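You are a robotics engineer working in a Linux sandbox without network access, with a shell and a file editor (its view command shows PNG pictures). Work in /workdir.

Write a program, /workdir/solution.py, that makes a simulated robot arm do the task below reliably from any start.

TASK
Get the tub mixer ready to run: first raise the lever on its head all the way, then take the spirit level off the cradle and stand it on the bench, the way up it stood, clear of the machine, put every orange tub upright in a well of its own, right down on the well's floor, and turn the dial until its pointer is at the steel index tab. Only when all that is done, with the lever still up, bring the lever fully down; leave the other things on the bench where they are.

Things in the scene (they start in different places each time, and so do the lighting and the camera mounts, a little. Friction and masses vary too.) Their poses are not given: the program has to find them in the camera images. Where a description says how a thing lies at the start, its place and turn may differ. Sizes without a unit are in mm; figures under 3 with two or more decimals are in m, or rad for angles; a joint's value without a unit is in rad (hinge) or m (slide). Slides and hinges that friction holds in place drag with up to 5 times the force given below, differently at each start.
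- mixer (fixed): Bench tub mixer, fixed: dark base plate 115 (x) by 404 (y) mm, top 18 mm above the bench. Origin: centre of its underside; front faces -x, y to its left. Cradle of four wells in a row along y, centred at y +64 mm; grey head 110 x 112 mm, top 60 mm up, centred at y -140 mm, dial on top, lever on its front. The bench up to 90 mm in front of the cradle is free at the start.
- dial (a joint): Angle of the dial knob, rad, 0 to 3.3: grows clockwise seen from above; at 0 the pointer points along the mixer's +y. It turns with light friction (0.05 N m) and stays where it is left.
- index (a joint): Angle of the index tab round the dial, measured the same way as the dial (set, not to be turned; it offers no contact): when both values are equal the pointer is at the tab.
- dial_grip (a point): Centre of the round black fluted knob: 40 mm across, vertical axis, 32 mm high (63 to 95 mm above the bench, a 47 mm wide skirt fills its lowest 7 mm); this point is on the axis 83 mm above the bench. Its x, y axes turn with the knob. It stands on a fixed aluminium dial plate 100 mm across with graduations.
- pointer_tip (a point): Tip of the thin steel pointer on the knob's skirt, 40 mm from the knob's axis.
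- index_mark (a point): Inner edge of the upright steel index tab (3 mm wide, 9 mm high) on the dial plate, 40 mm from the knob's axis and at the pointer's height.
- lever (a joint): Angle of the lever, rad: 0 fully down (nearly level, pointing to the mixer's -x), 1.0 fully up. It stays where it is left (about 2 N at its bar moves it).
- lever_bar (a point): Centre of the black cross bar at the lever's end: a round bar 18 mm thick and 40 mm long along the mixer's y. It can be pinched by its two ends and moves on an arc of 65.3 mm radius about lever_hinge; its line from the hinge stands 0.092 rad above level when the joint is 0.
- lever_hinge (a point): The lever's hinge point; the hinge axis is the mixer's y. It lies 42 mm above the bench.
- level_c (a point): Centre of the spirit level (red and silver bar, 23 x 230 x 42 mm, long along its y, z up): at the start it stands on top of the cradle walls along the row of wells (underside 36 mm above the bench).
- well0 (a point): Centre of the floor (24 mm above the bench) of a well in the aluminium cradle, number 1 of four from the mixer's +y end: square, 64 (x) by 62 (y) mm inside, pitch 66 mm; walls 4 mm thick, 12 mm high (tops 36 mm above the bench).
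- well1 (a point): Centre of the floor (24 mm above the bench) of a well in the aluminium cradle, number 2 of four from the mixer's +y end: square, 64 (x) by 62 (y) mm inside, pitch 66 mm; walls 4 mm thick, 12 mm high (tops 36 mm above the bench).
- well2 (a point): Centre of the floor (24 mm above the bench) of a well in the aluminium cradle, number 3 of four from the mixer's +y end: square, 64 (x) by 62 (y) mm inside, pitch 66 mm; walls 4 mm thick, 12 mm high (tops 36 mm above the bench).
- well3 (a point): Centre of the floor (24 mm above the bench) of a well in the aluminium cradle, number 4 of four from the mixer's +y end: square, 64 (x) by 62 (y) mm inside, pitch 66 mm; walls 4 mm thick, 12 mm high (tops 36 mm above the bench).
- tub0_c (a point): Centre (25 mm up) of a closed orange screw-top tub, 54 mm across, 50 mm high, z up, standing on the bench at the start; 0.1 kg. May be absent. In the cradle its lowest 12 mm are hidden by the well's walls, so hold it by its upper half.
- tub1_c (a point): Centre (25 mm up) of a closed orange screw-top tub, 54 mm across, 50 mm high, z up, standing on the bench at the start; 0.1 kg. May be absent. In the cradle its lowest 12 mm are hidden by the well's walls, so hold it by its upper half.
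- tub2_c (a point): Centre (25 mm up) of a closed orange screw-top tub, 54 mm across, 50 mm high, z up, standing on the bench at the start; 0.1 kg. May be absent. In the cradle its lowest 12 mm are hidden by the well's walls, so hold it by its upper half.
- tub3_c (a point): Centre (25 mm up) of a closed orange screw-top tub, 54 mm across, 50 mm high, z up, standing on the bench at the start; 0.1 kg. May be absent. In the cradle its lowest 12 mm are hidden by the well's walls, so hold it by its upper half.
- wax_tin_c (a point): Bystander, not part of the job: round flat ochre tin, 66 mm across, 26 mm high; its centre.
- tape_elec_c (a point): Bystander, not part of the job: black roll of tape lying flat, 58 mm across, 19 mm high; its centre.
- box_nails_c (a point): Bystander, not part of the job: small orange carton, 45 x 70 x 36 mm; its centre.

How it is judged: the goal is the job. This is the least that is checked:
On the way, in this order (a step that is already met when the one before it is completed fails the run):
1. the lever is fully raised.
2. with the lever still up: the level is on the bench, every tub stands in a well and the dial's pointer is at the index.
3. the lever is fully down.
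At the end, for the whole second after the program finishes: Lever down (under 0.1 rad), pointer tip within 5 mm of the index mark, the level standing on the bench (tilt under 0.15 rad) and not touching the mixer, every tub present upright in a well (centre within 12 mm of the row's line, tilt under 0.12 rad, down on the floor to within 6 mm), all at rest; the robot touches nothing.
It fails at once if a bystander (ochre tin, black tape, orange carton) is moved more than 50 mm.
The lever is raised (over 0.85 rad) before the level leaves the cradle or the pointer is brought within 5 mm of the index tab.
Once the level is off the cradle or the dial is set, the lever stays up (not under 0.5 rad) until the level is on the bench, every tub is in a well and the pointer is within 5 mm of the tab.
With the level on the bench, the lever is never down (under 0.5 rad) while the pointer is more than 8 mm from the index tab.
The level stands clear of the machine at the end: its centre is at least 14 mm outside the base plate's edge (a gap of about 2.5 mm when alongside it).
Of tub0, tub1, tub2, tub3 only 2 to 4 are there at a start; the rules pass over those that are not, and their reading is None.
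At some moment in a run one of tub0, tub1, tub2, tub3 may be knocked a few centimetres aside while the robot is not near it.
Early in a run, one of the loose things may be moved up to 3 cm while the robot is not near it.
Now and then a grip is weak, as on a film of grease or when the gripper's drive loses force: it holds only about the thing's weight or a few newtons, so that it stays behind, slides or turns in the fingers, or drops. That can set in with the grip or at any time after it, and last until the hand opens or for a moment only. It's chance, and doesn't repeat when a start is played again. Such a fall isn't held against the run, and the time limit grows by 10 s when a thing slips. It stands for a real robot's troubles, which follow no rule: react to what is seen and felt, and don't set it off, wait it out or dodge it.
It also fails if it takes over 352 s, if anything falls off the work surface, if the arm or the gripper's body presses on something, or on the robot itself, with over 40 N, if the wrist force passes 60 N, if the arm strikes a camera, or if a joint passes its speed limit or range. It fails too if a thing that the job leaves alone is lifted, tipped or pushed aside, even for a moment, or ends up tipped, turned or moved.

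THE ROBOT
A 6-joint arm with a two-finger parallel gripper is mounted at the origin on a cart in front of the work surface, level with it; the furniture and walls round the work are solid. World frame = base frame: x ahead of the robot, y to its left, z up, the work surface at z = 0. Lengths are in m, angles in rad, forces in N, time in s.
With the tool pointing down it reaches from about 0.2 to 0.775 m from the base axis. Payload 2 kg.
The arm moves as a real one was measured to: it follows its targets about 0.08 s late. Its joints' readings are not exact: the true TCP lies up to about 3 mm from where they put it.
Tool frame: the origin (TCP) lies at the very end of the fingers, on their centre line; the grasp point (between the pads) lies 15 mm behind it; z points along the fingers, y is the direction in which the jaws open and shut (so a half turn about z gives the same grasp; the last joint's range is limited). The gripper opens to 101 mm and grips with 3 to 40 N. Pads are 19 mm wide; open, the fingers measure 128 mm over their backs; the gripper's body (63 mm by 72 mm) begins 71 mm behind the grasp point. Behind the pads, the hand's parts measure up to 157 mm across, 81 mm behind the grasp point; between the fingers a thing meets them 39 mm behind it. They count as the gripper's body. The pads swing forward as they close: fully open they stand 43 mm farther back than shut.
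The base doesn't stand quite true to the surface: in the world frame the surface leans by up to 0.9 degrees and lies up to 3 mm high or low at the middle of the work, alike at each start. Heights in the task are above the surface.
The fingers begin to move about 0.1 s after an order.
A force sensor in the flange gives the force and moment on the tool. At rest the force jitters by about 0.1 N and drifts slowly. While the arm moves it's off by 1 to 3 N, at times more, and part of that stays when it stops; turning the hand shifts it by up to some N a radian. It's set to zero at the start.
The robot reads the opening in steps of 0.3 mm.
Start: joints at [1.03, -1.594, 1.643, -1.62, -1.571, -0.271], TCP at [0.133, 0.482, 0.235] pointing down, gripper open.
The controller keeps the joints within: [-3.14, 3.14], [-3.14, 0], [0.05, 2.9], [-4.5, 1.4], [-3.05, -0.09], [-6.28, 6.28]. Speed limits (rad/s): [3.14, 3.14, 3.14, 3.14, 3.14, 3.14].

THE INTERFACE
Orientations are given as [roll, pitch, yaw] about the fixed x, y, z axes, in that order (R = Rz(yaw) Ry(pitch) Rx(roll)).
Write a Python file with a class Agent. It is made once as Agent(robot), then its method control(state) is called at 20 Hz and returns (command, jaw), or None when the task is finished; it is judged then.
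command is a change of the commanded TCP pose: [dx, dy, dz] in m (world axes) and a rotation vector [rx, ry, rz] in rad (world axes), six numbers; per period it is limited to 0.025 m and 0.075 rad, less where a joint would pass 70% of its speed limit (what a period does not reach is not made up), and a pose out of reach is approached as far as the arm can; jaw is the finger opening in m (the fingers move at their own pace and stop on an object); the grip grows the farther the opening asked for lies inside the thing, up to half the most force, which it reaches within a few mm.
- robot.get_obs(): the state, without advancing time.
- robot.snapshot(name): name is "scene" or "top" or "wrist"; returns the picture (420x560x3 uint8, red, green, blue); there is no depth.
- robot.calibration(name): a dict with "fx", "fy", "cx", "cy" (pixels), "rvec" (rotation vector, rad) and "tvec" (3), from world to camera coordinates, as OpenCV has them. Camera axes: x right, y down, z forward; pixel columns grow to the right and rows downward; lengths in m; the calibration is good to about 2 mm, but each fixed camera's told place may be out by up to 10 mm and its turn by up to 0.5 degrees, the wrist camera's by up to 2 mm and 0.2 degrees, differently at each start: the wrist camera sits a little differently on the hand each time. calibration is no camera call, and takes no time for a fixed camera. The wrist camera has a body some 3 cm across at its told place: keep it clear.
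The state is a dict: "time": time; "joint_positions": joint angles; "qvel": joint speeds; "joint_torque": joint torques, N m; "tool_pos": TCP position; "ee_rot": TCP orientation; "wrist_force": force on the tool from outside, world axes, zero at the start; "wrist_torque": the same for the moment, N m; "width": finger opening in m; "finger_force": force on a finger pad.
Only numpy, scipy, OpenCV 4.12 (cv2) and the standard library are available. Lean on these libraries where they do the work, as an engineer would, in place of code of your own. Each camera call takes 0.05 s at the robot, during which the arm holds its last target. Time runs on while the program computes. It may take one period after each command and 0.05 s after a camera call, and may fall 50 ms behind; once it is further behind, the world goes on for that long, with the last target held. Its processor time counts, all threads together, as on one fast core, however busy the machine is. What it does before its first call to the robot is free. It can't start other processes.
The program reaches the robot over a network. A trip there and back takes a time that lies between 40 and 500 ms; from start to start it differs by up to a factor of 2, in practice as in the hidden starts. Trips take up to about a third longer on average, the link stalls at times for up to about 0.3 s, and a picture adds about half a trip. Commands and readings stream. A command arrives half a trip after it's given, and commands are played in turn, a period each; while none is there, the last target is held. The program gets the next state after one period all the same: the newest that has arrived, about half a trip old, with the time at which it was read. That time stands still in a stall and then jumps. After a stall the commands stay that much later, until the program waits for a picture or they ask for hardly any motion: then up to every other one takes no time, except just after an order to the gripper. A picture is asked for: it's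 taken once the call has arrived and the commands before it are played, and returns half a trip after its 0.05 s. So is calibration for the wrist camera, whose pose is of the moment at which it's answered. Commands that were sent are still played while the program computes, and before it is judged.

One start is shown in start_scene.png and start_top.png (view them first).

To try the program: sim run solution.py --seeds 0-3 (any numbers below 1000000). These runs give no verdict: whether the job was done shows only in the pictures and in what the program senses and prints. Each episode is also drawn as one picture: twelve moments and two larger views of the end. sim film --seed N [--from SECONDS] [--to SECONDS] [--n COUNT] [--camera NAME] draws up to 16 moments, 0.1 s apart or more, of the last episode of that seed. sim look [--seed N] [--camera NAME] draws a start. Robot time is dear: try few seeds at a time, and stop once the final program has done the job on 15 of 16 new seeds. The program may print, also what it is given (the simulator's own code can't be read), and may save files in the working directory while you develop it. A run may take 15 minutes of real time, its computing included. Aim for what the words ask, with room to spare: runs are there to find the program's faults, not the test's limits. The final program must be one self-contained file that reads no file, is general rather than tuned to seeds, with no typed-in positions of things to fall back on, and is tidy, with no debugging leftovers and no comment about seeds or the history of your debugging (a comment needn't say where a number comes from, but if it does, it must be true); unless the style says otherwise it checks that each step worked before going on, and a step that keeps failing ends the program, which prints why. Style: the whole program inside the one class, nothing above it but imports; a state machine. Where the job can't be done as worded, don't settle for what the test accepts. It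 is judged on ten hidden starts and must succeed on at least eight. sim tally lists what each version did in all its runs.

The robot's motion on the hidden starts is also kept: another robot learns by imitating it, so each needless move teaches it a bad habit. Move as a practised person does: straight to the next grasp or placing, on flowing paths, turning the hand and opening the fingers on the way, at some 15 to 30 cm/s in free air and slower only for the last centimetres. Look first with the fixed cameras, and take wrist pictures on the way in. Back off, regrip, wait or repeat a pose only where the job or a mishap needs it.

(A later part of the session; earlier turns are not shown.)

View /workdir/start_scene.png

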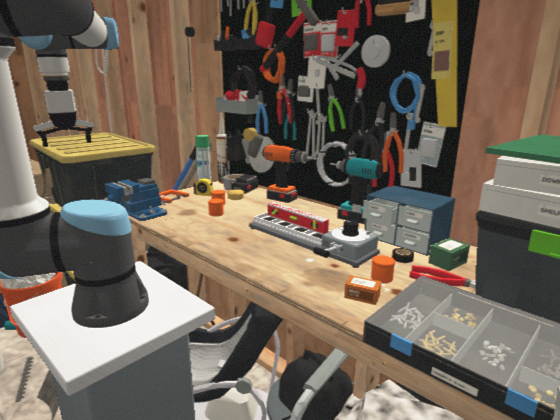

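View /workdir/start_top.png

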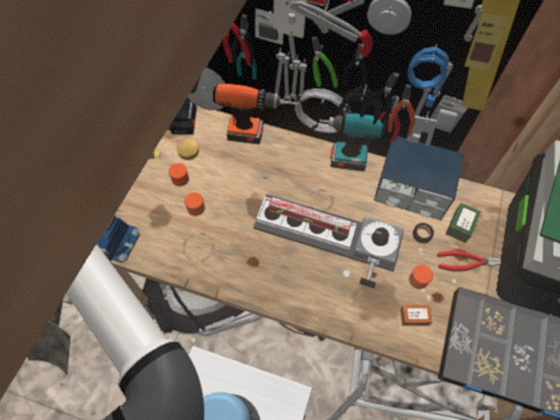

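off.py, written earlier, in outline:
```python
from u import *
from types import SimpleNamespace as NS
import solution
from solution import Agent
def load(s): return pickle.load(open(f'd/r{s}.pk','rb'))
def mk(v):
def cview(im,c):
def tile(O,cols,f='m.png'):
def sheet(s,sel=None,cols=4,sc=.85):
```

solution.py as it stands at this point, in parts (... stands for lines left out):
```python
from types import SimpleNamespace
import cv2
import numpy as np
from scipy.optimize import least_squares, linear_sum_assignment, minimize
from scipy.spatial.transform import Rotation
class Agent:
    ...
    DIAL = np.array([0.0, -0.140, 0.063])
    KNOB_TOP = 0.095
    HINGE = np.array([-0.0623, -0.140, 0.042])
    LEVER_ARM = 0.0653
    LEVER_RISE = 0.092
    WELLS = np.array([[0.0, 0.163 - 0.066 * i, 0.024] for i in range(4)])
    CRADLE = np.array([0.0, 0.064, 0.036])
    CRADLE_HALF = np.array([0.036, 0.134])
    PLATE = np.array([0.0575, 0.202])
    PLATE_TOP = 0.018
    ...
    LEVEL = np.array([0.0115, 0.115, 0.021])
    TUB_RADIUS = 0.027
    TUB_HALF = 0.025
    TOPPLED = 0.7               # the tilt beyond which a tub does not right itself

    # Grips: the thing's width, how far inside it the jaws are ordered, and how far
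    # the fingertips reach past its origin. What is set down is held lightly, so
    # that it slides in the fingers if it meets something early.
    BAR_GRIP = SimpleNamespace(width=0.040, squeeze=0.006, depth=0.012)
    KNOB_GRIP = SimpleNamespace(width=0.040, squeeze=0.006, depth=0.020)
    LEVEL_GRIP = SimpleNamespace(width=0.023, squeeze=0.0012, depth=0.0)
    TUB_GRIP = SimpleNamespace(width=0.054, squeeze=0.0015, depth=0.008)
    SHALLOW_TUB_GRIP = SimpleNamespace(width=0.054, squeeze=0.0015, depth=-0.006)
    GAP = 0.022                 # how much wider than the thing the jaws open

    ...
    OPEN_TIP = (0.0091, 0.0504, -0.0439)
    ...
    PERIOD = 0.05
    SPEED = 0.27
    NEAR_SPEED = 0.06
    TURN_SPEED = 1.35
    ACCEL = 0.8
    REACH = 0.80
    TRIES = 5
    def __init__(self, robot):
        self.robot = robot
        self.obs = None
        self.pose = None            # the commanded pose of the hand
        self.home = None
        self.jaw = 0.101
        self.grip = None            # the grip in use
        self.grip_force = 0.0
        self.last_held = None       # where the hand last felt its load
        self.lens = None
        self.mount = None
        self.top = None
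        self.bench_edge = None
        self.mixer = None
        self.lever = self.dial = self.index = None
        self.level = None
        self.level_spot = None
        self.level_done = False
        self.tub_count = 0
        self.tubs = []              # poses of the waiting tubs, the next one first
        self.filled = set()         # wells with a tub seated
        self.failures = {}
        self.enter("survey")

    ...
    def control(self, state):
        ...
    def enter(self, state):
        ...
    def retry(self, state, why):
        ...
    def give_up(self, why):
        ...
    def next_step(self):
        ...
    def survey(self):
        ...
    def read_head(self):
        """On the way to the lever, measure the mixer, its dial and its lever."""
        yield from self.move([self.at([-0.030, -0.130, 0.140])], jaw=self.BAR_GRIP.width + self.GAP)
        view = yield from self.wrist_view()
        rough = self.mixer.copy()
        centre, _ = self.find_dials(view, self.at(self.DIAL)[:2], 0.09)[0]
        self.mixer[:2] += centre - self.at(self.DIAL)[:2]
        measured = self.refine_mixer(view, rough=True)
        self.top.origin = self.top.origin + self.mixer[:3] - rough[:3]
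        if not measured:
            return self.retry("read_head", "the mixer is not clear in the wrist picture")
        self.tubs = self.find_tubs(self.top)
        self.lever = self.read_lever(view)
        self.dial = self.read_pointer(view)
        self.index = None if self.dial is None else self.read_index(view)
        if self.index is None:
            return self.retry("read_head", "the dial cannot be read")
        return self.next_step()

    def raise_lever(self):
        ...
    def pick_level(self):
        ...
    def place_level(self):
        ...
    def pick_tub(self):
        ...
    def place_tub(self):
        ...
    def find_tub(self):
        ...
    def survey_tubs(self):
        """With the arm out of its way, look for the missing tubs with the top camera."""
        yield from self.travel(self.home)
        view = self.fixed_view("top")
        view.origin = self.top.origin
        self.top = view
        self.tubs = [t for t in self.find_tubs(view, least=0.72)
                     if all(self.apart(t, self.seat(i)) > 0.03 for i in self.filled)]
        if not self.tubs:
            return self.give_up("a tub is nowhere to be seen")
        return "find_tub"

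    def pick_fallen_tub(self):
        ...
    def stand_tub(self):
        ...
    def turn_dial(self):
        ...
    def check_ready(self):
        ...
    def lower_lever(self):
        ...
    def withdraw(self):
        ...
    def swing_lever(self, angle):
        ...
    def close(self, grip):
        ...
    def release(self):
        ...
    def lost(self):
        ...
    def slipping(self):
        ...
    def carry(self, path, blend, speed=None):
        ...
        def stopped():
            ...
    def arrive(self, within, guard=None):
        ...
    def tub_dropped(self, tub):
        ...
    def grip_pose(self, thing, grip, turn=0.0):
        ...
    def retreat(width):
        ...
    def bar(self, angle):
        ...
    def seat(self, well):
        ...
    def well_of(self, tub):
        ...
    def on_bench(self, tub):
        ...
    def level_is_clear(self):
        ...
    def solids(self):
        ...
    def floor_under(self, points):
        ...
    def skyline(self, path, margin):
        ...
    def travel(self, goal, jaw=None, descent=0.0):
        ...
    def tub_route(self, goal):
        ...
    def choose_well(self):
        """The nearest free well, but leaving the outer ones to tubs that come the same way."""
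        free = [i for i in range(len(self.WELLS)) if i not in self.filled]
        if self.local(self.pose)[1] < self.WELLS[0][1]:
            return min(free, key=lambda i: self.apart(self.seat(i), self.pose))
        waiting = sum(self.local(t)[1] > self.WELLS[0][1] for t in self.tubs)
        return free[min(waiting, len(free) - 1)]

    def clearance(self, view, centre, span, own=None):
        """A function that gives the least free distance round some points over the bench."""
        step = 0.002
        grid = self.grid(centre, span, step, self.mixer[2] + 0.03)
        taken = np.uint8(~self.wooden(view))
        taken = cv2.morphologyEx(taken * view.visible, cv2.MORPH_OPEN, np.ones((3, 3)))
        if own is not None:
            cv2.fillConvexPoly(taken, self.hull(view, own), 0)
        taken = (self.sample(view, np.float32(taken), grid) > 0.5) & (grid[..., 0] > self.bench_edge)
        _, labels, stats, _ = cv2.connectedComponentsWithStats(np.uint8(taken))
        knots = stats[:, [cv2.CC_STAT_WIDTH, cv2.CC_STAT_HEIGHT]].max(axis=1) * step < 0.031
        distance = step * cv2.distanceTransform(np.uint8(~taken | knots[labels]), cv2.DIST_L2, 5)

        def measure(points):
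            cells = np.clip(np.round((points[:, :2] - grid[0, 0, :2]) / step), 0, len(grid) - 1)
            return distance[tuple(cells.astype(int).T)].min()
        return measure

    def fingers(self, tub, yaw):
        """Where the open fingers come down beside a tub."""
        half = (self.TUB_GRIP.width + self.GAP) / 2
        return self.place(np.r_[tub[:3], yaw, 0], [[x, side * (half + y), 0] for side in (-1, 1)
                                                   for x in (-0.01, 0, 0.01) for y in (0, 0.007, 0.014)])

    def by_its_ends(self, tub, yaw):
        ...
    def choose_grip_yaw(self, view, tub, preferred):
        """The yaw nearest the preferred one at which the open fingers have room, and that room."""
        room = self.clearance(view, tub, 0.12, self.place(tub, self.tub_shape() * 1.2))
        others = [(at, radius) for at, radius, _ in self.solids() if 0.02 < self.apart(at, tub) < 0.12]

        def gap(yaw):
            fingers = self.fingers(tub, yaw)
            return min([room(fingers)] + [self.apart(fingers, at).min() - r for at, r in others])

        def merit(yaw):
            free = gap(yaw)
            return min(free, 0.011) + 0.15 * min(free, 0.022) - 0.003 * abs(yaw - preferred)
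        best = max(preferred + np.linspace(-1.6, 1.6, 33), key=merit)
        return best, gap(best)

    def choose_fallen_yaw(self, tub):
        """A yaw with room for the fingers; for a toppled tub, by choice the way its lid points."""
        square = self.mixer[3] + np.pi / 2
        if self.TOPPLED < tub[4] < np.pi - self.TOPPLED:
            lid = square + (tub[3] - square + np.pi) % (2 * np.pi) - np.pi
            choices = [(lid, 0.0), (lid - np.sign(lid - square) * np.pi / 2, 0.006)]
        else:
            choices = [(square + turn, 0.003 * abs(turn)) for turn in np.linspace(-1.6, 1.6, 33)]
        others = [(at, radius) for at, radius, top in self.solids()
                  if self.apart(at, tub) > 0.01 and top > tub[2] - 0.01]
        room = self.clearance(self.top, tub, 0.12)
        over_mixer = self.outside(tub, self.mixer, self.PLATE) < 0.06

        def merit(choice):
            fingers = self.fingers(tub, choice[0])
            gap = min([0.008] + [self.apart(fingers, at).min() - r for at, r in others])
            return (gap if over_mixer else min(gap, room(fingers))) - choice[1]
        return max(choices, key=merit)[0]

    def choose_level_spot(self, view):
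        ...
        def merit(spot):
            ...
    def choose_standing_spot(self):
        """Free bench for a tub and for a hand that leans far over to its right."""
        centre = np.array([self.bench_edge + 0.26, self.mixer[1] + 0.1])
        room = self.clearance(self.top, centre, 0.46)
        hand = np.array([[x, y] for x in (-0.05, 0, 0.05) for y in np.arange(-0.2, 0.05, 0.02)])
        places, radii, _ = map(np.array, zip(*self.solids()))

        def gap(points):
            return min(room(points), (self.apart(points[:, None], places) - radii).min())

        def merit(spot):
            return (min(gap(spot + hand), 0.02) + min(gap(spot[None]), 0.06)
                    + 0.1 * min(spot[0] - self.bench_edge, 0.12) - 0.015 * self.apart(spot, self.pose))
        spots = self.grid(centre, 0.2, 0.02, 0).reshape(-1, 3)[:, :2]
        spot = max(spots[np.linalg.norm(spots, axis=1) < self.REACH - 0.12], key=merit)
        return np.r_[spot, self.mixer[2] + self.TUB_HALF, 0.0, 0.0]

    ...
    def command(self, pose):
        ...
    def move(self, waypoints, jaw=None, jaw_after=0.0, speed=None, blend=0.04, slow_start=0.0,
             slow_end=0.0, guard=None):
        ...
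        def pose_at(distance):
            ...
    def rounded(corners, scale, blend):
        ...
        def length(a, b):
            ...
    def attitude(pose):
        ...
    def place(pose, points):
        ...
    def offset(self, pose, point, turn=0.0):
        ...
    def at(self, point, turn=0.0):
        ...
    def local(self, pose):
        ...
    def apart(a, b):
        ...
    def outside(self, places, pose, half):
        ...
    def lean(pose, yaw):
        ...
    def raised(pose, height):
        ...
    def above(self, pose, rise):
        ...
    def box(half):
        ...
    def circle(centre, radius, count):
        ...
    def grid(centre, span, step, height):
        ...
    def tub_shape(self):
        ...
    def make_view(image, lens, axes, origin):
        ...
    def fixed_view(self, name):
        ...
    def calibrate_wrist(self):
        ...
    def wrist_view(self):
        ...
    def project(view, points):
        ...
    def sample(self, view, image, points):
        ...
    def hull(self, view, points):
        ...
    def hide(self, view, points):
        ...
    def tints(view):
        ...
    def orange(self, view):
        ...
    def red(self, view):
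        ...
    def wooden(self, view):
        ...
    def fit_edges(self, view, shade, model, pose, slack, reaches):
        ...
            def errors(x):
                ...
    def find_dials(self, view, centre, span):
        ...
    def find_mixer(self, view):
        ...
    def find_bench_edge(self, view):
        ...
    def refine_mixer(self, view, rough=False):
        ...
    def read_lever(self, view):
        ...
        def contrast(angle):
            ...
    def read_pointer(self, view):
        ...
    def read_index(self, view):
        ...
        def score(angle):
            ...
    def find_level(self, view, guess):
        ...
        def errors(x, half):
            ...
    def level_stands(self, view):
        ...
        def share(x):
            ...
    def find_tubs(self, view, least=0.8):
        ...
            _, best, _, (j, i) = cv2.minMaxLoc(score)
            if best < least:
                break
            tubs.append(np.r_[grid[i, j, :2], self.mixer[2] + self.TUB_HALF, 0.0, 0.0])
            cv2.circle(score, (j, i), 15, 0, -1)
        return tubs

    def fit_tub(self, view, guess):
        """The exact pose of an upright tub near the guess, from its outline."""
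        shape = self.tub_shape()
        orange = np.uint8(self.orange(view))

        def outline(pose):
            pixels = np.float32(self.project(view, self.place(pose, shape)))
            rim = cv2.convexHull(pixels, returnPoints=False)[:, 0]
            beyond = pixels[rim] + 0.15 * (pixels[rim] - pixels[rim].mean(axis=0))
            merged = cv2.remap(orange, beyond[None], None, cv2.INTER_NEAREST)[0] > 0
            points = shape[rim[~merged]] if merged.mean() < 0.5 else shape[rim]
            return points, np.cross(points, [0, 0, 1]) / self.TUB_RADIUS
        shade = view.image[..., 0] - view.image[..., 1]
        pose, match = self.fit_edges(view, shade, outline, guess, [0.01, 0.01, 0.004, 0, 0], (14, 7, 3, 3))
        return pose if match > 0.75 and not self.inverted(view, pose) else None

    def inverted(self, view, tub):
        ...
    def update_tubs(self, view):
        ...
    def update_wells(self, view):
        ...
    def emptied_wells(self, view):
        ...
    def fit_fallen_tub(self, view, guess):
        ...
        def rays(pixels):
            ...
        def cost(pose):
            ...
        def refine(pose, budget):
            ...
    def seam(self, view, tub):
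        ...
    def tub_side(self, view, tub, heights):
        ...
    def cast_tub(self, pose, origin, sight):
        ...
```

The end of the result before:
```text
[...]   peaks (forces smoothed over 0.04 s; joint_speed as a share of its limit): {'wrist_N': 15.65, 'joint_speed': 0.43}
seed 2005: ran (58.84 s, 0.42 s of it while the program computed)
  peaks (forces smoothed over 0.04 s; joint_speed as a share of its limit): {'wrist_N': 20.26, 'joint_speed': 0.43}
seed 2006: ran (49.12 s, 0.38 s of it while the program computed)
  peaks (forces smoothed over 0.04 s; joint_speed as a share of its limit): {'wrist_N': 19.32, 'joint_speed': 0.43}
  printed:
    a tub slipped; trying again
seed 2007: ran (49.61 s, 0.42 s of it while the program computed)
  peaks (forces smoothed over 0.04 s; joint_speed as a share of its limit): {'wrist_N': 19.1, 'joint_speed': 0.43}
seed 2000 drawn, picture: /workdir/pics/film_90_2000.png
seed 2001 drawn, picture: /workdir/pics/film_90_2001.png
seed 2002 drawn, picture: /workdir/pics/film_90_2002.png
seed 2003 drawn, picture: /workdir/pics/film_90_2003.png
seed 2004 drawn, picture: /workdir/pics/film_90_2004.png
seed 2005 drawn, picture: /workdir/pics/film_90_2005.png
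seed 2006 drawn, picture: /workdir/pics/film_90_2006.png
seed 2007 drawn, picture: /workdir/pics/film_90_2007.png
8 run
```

```bash
cd /workdir; sim run solution.py --seeds 2008-2015 | tee f2.txt | grep -v drawn; cat > ends.py <<'E'
from off import *
import glob,sys
for out,rng in(('m.png',range(2000,2008)),('m2.png',range(2008,2016))):
  O=[]
  for s in rng:
    a=cv2.imread(glob.glob(f'pics/film_*_{s}.png')[-1]); w=cv2.resize(a[675:,:600],(400,300),interpolation=cv2.INTER_AREA); t=cv2.resize(a[675+100:675+340,600+130:600+560],(538,300),interpolation=cv2.INTER_CUBIC)
    o=np.hstack([w,t]); cv2.putText(o,str(s),(300,24),0,.8,(255,255,0),2); O.append(o)
  tile(O,2,out)
E
python3 ends.py
```

View /workdir/m.png

View /workdir/m2.png

```text
seed 2008: ran (40.89 s, 0.34 s of it while the program computed)
  peaks (forces smoothed over 0.04 s; joint_speed as a share of its limit): {'wrist_N': 19.51, 'joint_speed': 0.43}
seed 2009: ran (60.48 s, 0.42 s of it while the program computed)
  peaks (forces smoothed over 0.04 s; joint_speed as a share of its limit): {'wrist_N': 18.75, 'joint_speed': 0.43}
seed 2010: ran (64.58 s, 0.49 s of it while the program computed)
  peaks (forces smoothed over 0.04 s; joint_speed as a share of its limit): {'wrist_N': 18.58, 'joint_speed': 0.44}
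  printed:
    the level slipped; trying again
seed 2011: ran (60.43 s, 0.57 s of it while the program computed)
  peaks (forces smoothed over 0.04 s; joint_speed as a share of its limit): {'wrist_N': 15.88, 'joint_speed': 0.43}
  printed:
    a tub slipped; trying again
    a tub slipped; trying again
seed 2012: ran (39.48 s, 0.38 s of it while the program computed)
  peaks (forces smoothed over 0.04 s; joint_speed as a share of its limit): {'wrist_N': 15.47, 'joint_speed': 0.43}
seed 2013: ran (62.53 s, 0.46 s of it while the program computed)
  peaks (forces smoothed over 0.04 s; joint_speed as a share of its limit): {'wrist_N': 18.98, 'joint_speed': 0.43}
  printed:
    the level slipped; trying again
seed 2014: stopped at 41.42 s: the force at the wrist passed 60 N (41.42 s, 0.39 s of it while the program computed)
  peaks (forces smoothed over 0.04 s; joint_speed as a share of its limit): {'wrist_N': 64.12, 'joint_speed': 0.39}
seed 2015: ran (43.71 s, 0.41 s of it while the program computed)
  peaks (forces smoothed over 0.04 s; joint_speed as a share of its limit): {'wrist_N': 13.99, 'joint_speed': 0.43}
8 run
```

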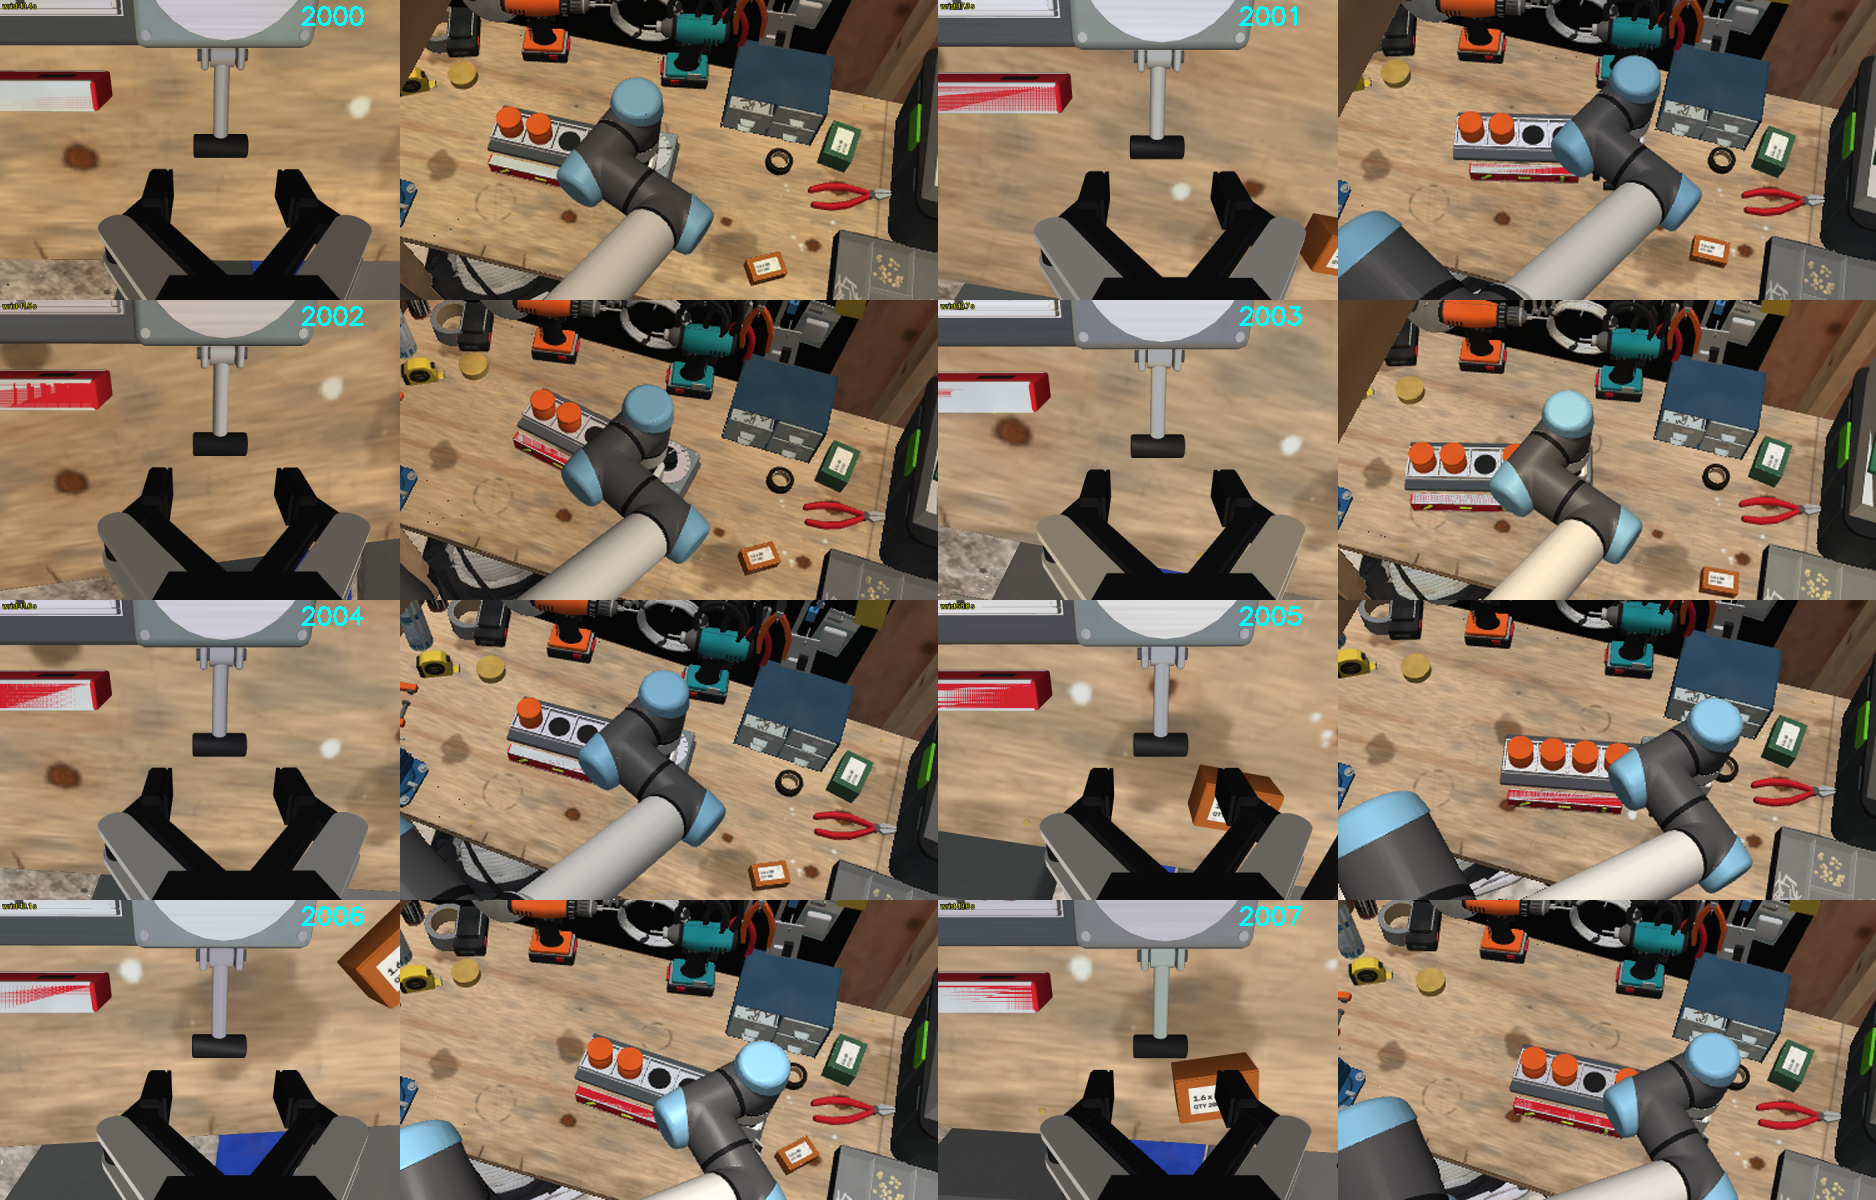

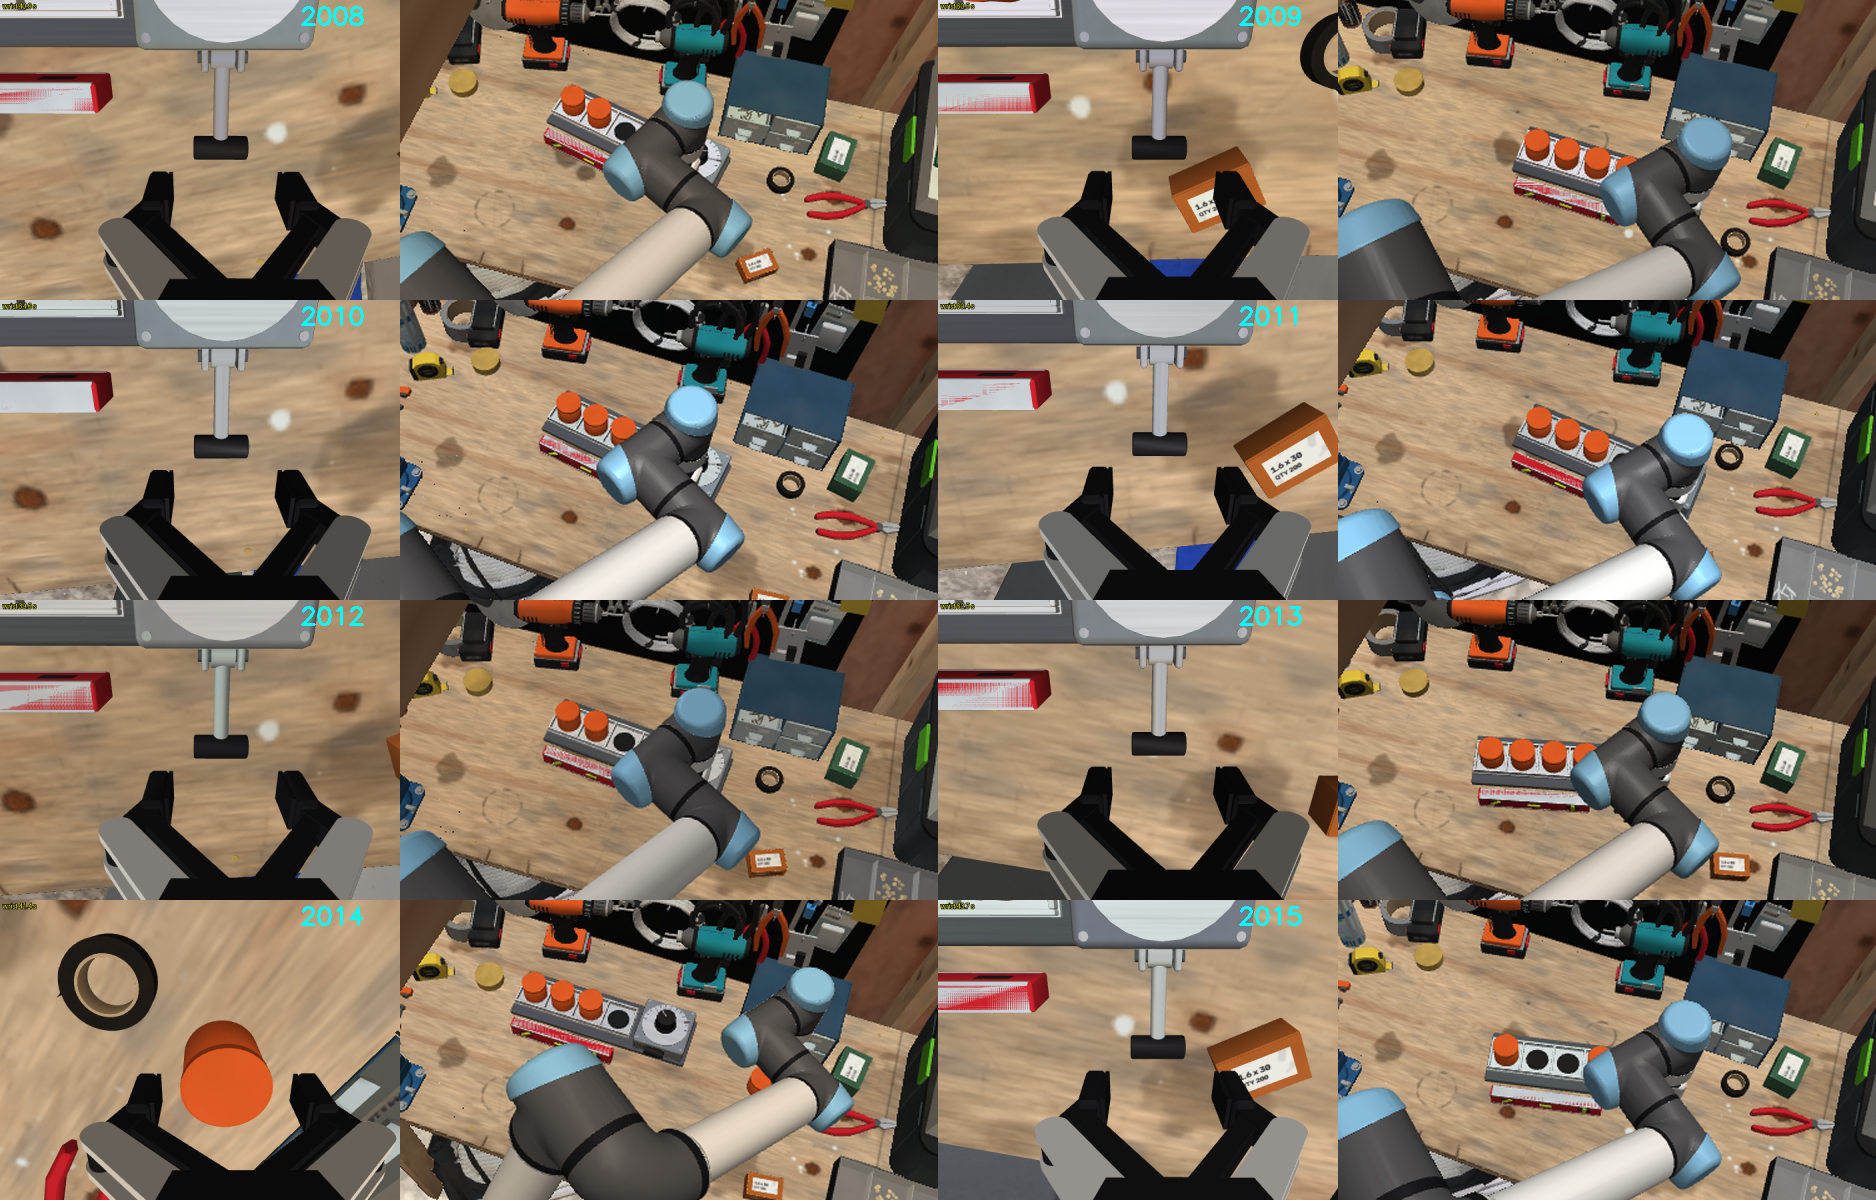

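```bash
cd /workdir; cp solution.py v1.py; python3 - <<'E'
exec(open('ed.py').read())
rep("squeeze=0.006, depth=0.012)","squeeze=0.006, depth=0.005)")
between("    def clearance(","    def fingers(",'''    def clearance(self, view, centre, span, ignored=(), bulky=False):
        """A function that gives the least free distance round some points over the bench.

        Things within the ignored point sets do not count, nor do knots in the wood;
        with bulky, only what is big enough to be tall counts. Inside a thing it is negative.
        """
        step = 0.002
        grid = self.grid(centre, span, step, self.mixer[2] + 0.03)
        taken = cv2.morphologyEx(np.uint8(~self.wooden(view)) * view.visible, cv2.MORPH_OPEN, np.ones((3, 3)))
        for points in ignored:
            cv2.fillConvexPoly(taken, self.hull(view, points), 0)
        taken = np.uint8((self.sample(view, np.float32(taken), grid) > 0.5) & (grid[..., 0] > self.bench_edge))
        if bulky:
            taken = cv2.morphologyEx(cv2.morphologyEx(taken, cv2.MORPH_CLOSE, np.ones((5, 5))),
                                     cv2.MORPH_OPEN, np.ones((19, 19)))
        _, labels, stats, _ = cv2.connectedComponentsWithStats(taken)
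        sizes = stats[:, [cv2.CC_STAT_WIDTH, cv2.CC_STAT_HEIGHT]].max(axis=1) * step
        taken[sizes[labels] < (0.1 if bulky else 0.031)] = 0
        distance = step * (cv2.distanceTransform(1 - taken, cv2.DIST_L2, 5)
                           - cv2.distanceTransform(taken, cv2.DIST_L2, 5))

        def measure(points):
            cells = np.clip(np.round((points[:, :2] - grid[0, 0, :2]) / step), 0, len(grid) - 1)
            return distance[tuple(cells.astype(int).T)].min()
        return measure

    def linkage_room(self, tub):
        """A function of the yaw: the gap between tall things and the hand's wide linkage at a tub."""
        known = [self.place(t, self.tub_shape() * 1.3) for t in self.find_tubs(self.top)]
        known.append(self.place(self.at([0, 0, 0.04]), self.box(np.r_[self.PLATE + 0.008, 0.04])))
        room = self.clearance(self.top, tub, 0.26, known, bulky=True)
        tall = [(at, radius) for at, radius, top in self.solids()
                if top > tub[2] + 0.032 and self.apart(at, tub) > 0.02]
        linkage = [[x, y, 0] for x in (-0.015, 0.015) for y in np.linspace(-0.068, 0.068, 9)]

        def gap(yaw):
            points = self.place(np.r_[tub[:3], yaw, 0], linkage)
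            return min([room(points)] + [self.apart(points, at).min() - radius for at, radius in tall])
        return gap

''')
rep("room = self.clearance(view, tub, 0.12, self.place(tub, self.tub_shape() * 1.2))","room = self.clearance(view, tub, 0.12, [self.place(tub, self.tub_shape() * 1.2)])\n        linkage_gap = self.linkage_room(tub)")
rep("            return min(free, 0.011) + 0.15 * min(free, 0.022) - 0.003 * abs(yaw - preferred)",
"            return (min(free, 0.011) + 0.15 * min(free, 0.022) + 2 * min(linkage_gap(yaw), 0.008)\n                    - 0.003 * abs(yaw - preferred))")
rep('''        over_mixer = self.outside(tub, self.mixer, self.PLATE) < 0.06
''','''        linkage_gap = self.linkage_room(tub)
        over_mixer = self.outside(tub, self.mixer, self.PLATE) < 0.06
''')
rep("            gap = min([0.008] + [self.apart(fingers","            gap = min([0.008, linkage_gap(choice[0])] + [self.apart(fingers")
rep("        room = self.clearance(self.top, tub, 0.12)\n","        known = [self.place(t, self.tub_shape() * 1.3) for t in self.find_tubs(self.top)]\n        room = self.clearance(self.top, tub, 0.12, known)\n")
k="[self.place(t, self.tub_shape() * 1.3) for t in self.find_tubs(self.top)]"
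rep("        known = "+k+"\n        room = self.clearance(self.top, tub, 0.12, known)\n","        room = self.clearance(self.top, tub, 0.12, self.tubs_in_top)\n")
rep('''        known = '''+k+'''
        known.append(self.place(self.at([0, 0, 0.04]), self.box(np.r_[self.PLATE + 0.008, 0.04])))
        room = self.clearance(self.top, tub, 0.26, known, bulky=True)
''','''        mixer = self.place(self.at([0, 0, 0.04]), self.box(np.r_[self.PLATE + 0.008, 0.04]))
        room = self.clearance(self.top, tub, 0.26, self.tubs_in_top + [mixer], bulky=True)
''')
rep("        room = self.clearance(self.top, centre, 0.46)","        room = self.clearance(self.top, centre, 0.46, self.tubs_in_top)")
rep("        self.bench_edge = None\n","        self.tubs_in_top = []       # point sets that enclose the tubs in the top picture\n        self.bench_edge = None\n")
rep("        self.tubs = self.find_tubs(self.top)\n        self.lever","        self.take_tubs_from_top()\n        self.lever")
rep('''        self.tubs = [t for t in self.find_tubs(view, least=0.72)
                     if all(self.apart(t, self.seat(i)) > 0.03 for i in self.filled)]
''','''        self.take_tubs_from_top(least=0.72)
''')
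rep('''    def fit_tub(''','''    def take_tubs_from_top(self, least=0.8):
        """Take the waiting tubs to be those that the top picture shows outside the filled wells."""
        seen = self.find_tubs(self.top, least)
        self.tubs_in_top = [self.place(t, self.tub_shape() * 1.3) for t in seen]
        self.tubs = [t for t in seen if all(self.apart(t, self.seat(i)) > 0.03 for i in self.filled)]

    def fit_tub(''')
save()
E
awk 'length>112{print FNR": "length}' solution.py
cat > t11.py <<'E'
from off import *
import time
O=[]
for s in list(range(1,16))+list(range(100,109)):
    R=load(s); V=R['views']; A,_=mk(V[3]); _,w=mk(V[1]); A.bench_edge=A.find_bench_edge(w); 
    m=A.find_mixer(w); w.origin=w.origin+A.mixer[:3]-m[:3]; A.top=w; A.take_tubs_from_top(); sq=A.mixer[3]+np.pi/2
    g=A.grid([.55,.05],.55,.003,.03); a=A.sample(w,w.image,g)[...,::-1].astype(np.uint8).copy()
    mixer = A.place(A.at([0, 0, 0.04]), A.box(np.r_[A.PLATE + 0.008, 0.04])); room=A.clearance(w,[.55,.05],.55,A.tubs_in_top+[mixer],bulky=True)
    D=room.__closure__[0].cell_contents; M=cv2.resize(np.uint8(D<0),a.shape[:2]); cv2.drawContours(a,cv2.findContours(M,1,1)[0],-1,(0,255,255),1)
    t0=time.time()
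    for t in A.tubs+[np.r_[x,y,.027,0,0] for x,y in([(.645,-.31)] if s%3==0 else [])]:
        y,gap=A.choose_grip_yaw(w,t,sq); p=(A.place(np.r_[t[:3],y,0],[[0,-.068,0],[0,.068,0]])[:,:2]-g[0,0,:2])/.003
        cv2.line(a,tuple(p[0,::-1].astype(int)),tuple(p[1,::-1].astype(int)),(0,255,0),2); print('%.1f/%.0f/%.0f'%(y-sq,gap*1e3,min(A.linkage_room(t)(y),.099)*1e3),end=' ')
    print(round(time.time()-t0,2)); O.append(cv2.resize(a[85:290][::-1,::-1],None,fx=1.3,fy=1.3))
tile(O,4)
E
python3 t11.py
```

View /workdir/m.png

```text
-0.5/23/56 -0.7/24/54 -0.1/20/59 0.0/21/82 0.09
0.0/82/99 0.0/53/52 0.0/inf/99 0.0/40/78 0.1
0.0/53/47 0.0/22/24 0.0/58/99 0.0/25/99 1.3/18/9 0.13
-0.6/23/99 0.0/61/72 1.1/22/99 0.07
0.0/25/77 0.1/24/8 0.8/22/30 0.06
0.0/35/20 0.1/25/99 0.1/22/18 1.3/9/10 0.08
0.0/21/28 0.0/64/99 0.0/64/84 0.0/58/75 0.08
0.2/23/46 0.0/26/99 0.1/24/12 0.0/44/28 0.09
0.0/68/66 0.0/50/34 0.0/29/19 1.3/24/18 0.08
0.0/32/71 -0.6/19/99 0.0/41/99 -0.9/24/92 0.1
-0.5/22/32 0.0/37/27 0.0/32/99 0.07
0.2/20/42 0.0/82/76 -1.4/20/20 0.07
0.0/26/67 0.0/23/10 0.0/49/98 0.0/40/50 0.08
0.0/23/34 0.0/inf/70 0.0/25/11 0.0/44/63 0.09
0.0/41/29 0.0/38/85 0.0/54/99 0.0/32/99 -1.2/20/16 0.12
-0.7/23/59 -0.2/24/86 0.0/32/24 -0.5/26/99 0.09
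0.4/21/70 0.0/39/64 0.0/42/72 0.0/26/99 0.09
0.0/46/86 0.0/inf/99 -1.3/24/18 0.07
0.0/46/56 0.0/47/48 0.0/51/96 0.07
-0.5/22/61 0.2/22/97 0.0/48/32 0.2/22/60 0.09
-0.3/22/60 0.0/inf/99 -0.3/24/99 1.4/22/15 0.09
0.0/31/14 0.0/88/84 0.05
0.4/22/12 -0.4/20/93 0.05
0.3/14/70 0.0/25/99 0.0/39/38 1.4/20/10 0.09
/workdir/t11.py:13: RuntimeWarning: overflow encountered in scalar multiply
  cv2.line(a,tuple(p[0,::-1].astype(int)),tuple(p[1,::-1].astype(int)),(0,255,0),2); print('%.1f/%.0f/%.0f'%(y-sq,gap*1e3,min(A.linkage_room(t)(y),.099)*1e3),end=' ')
```

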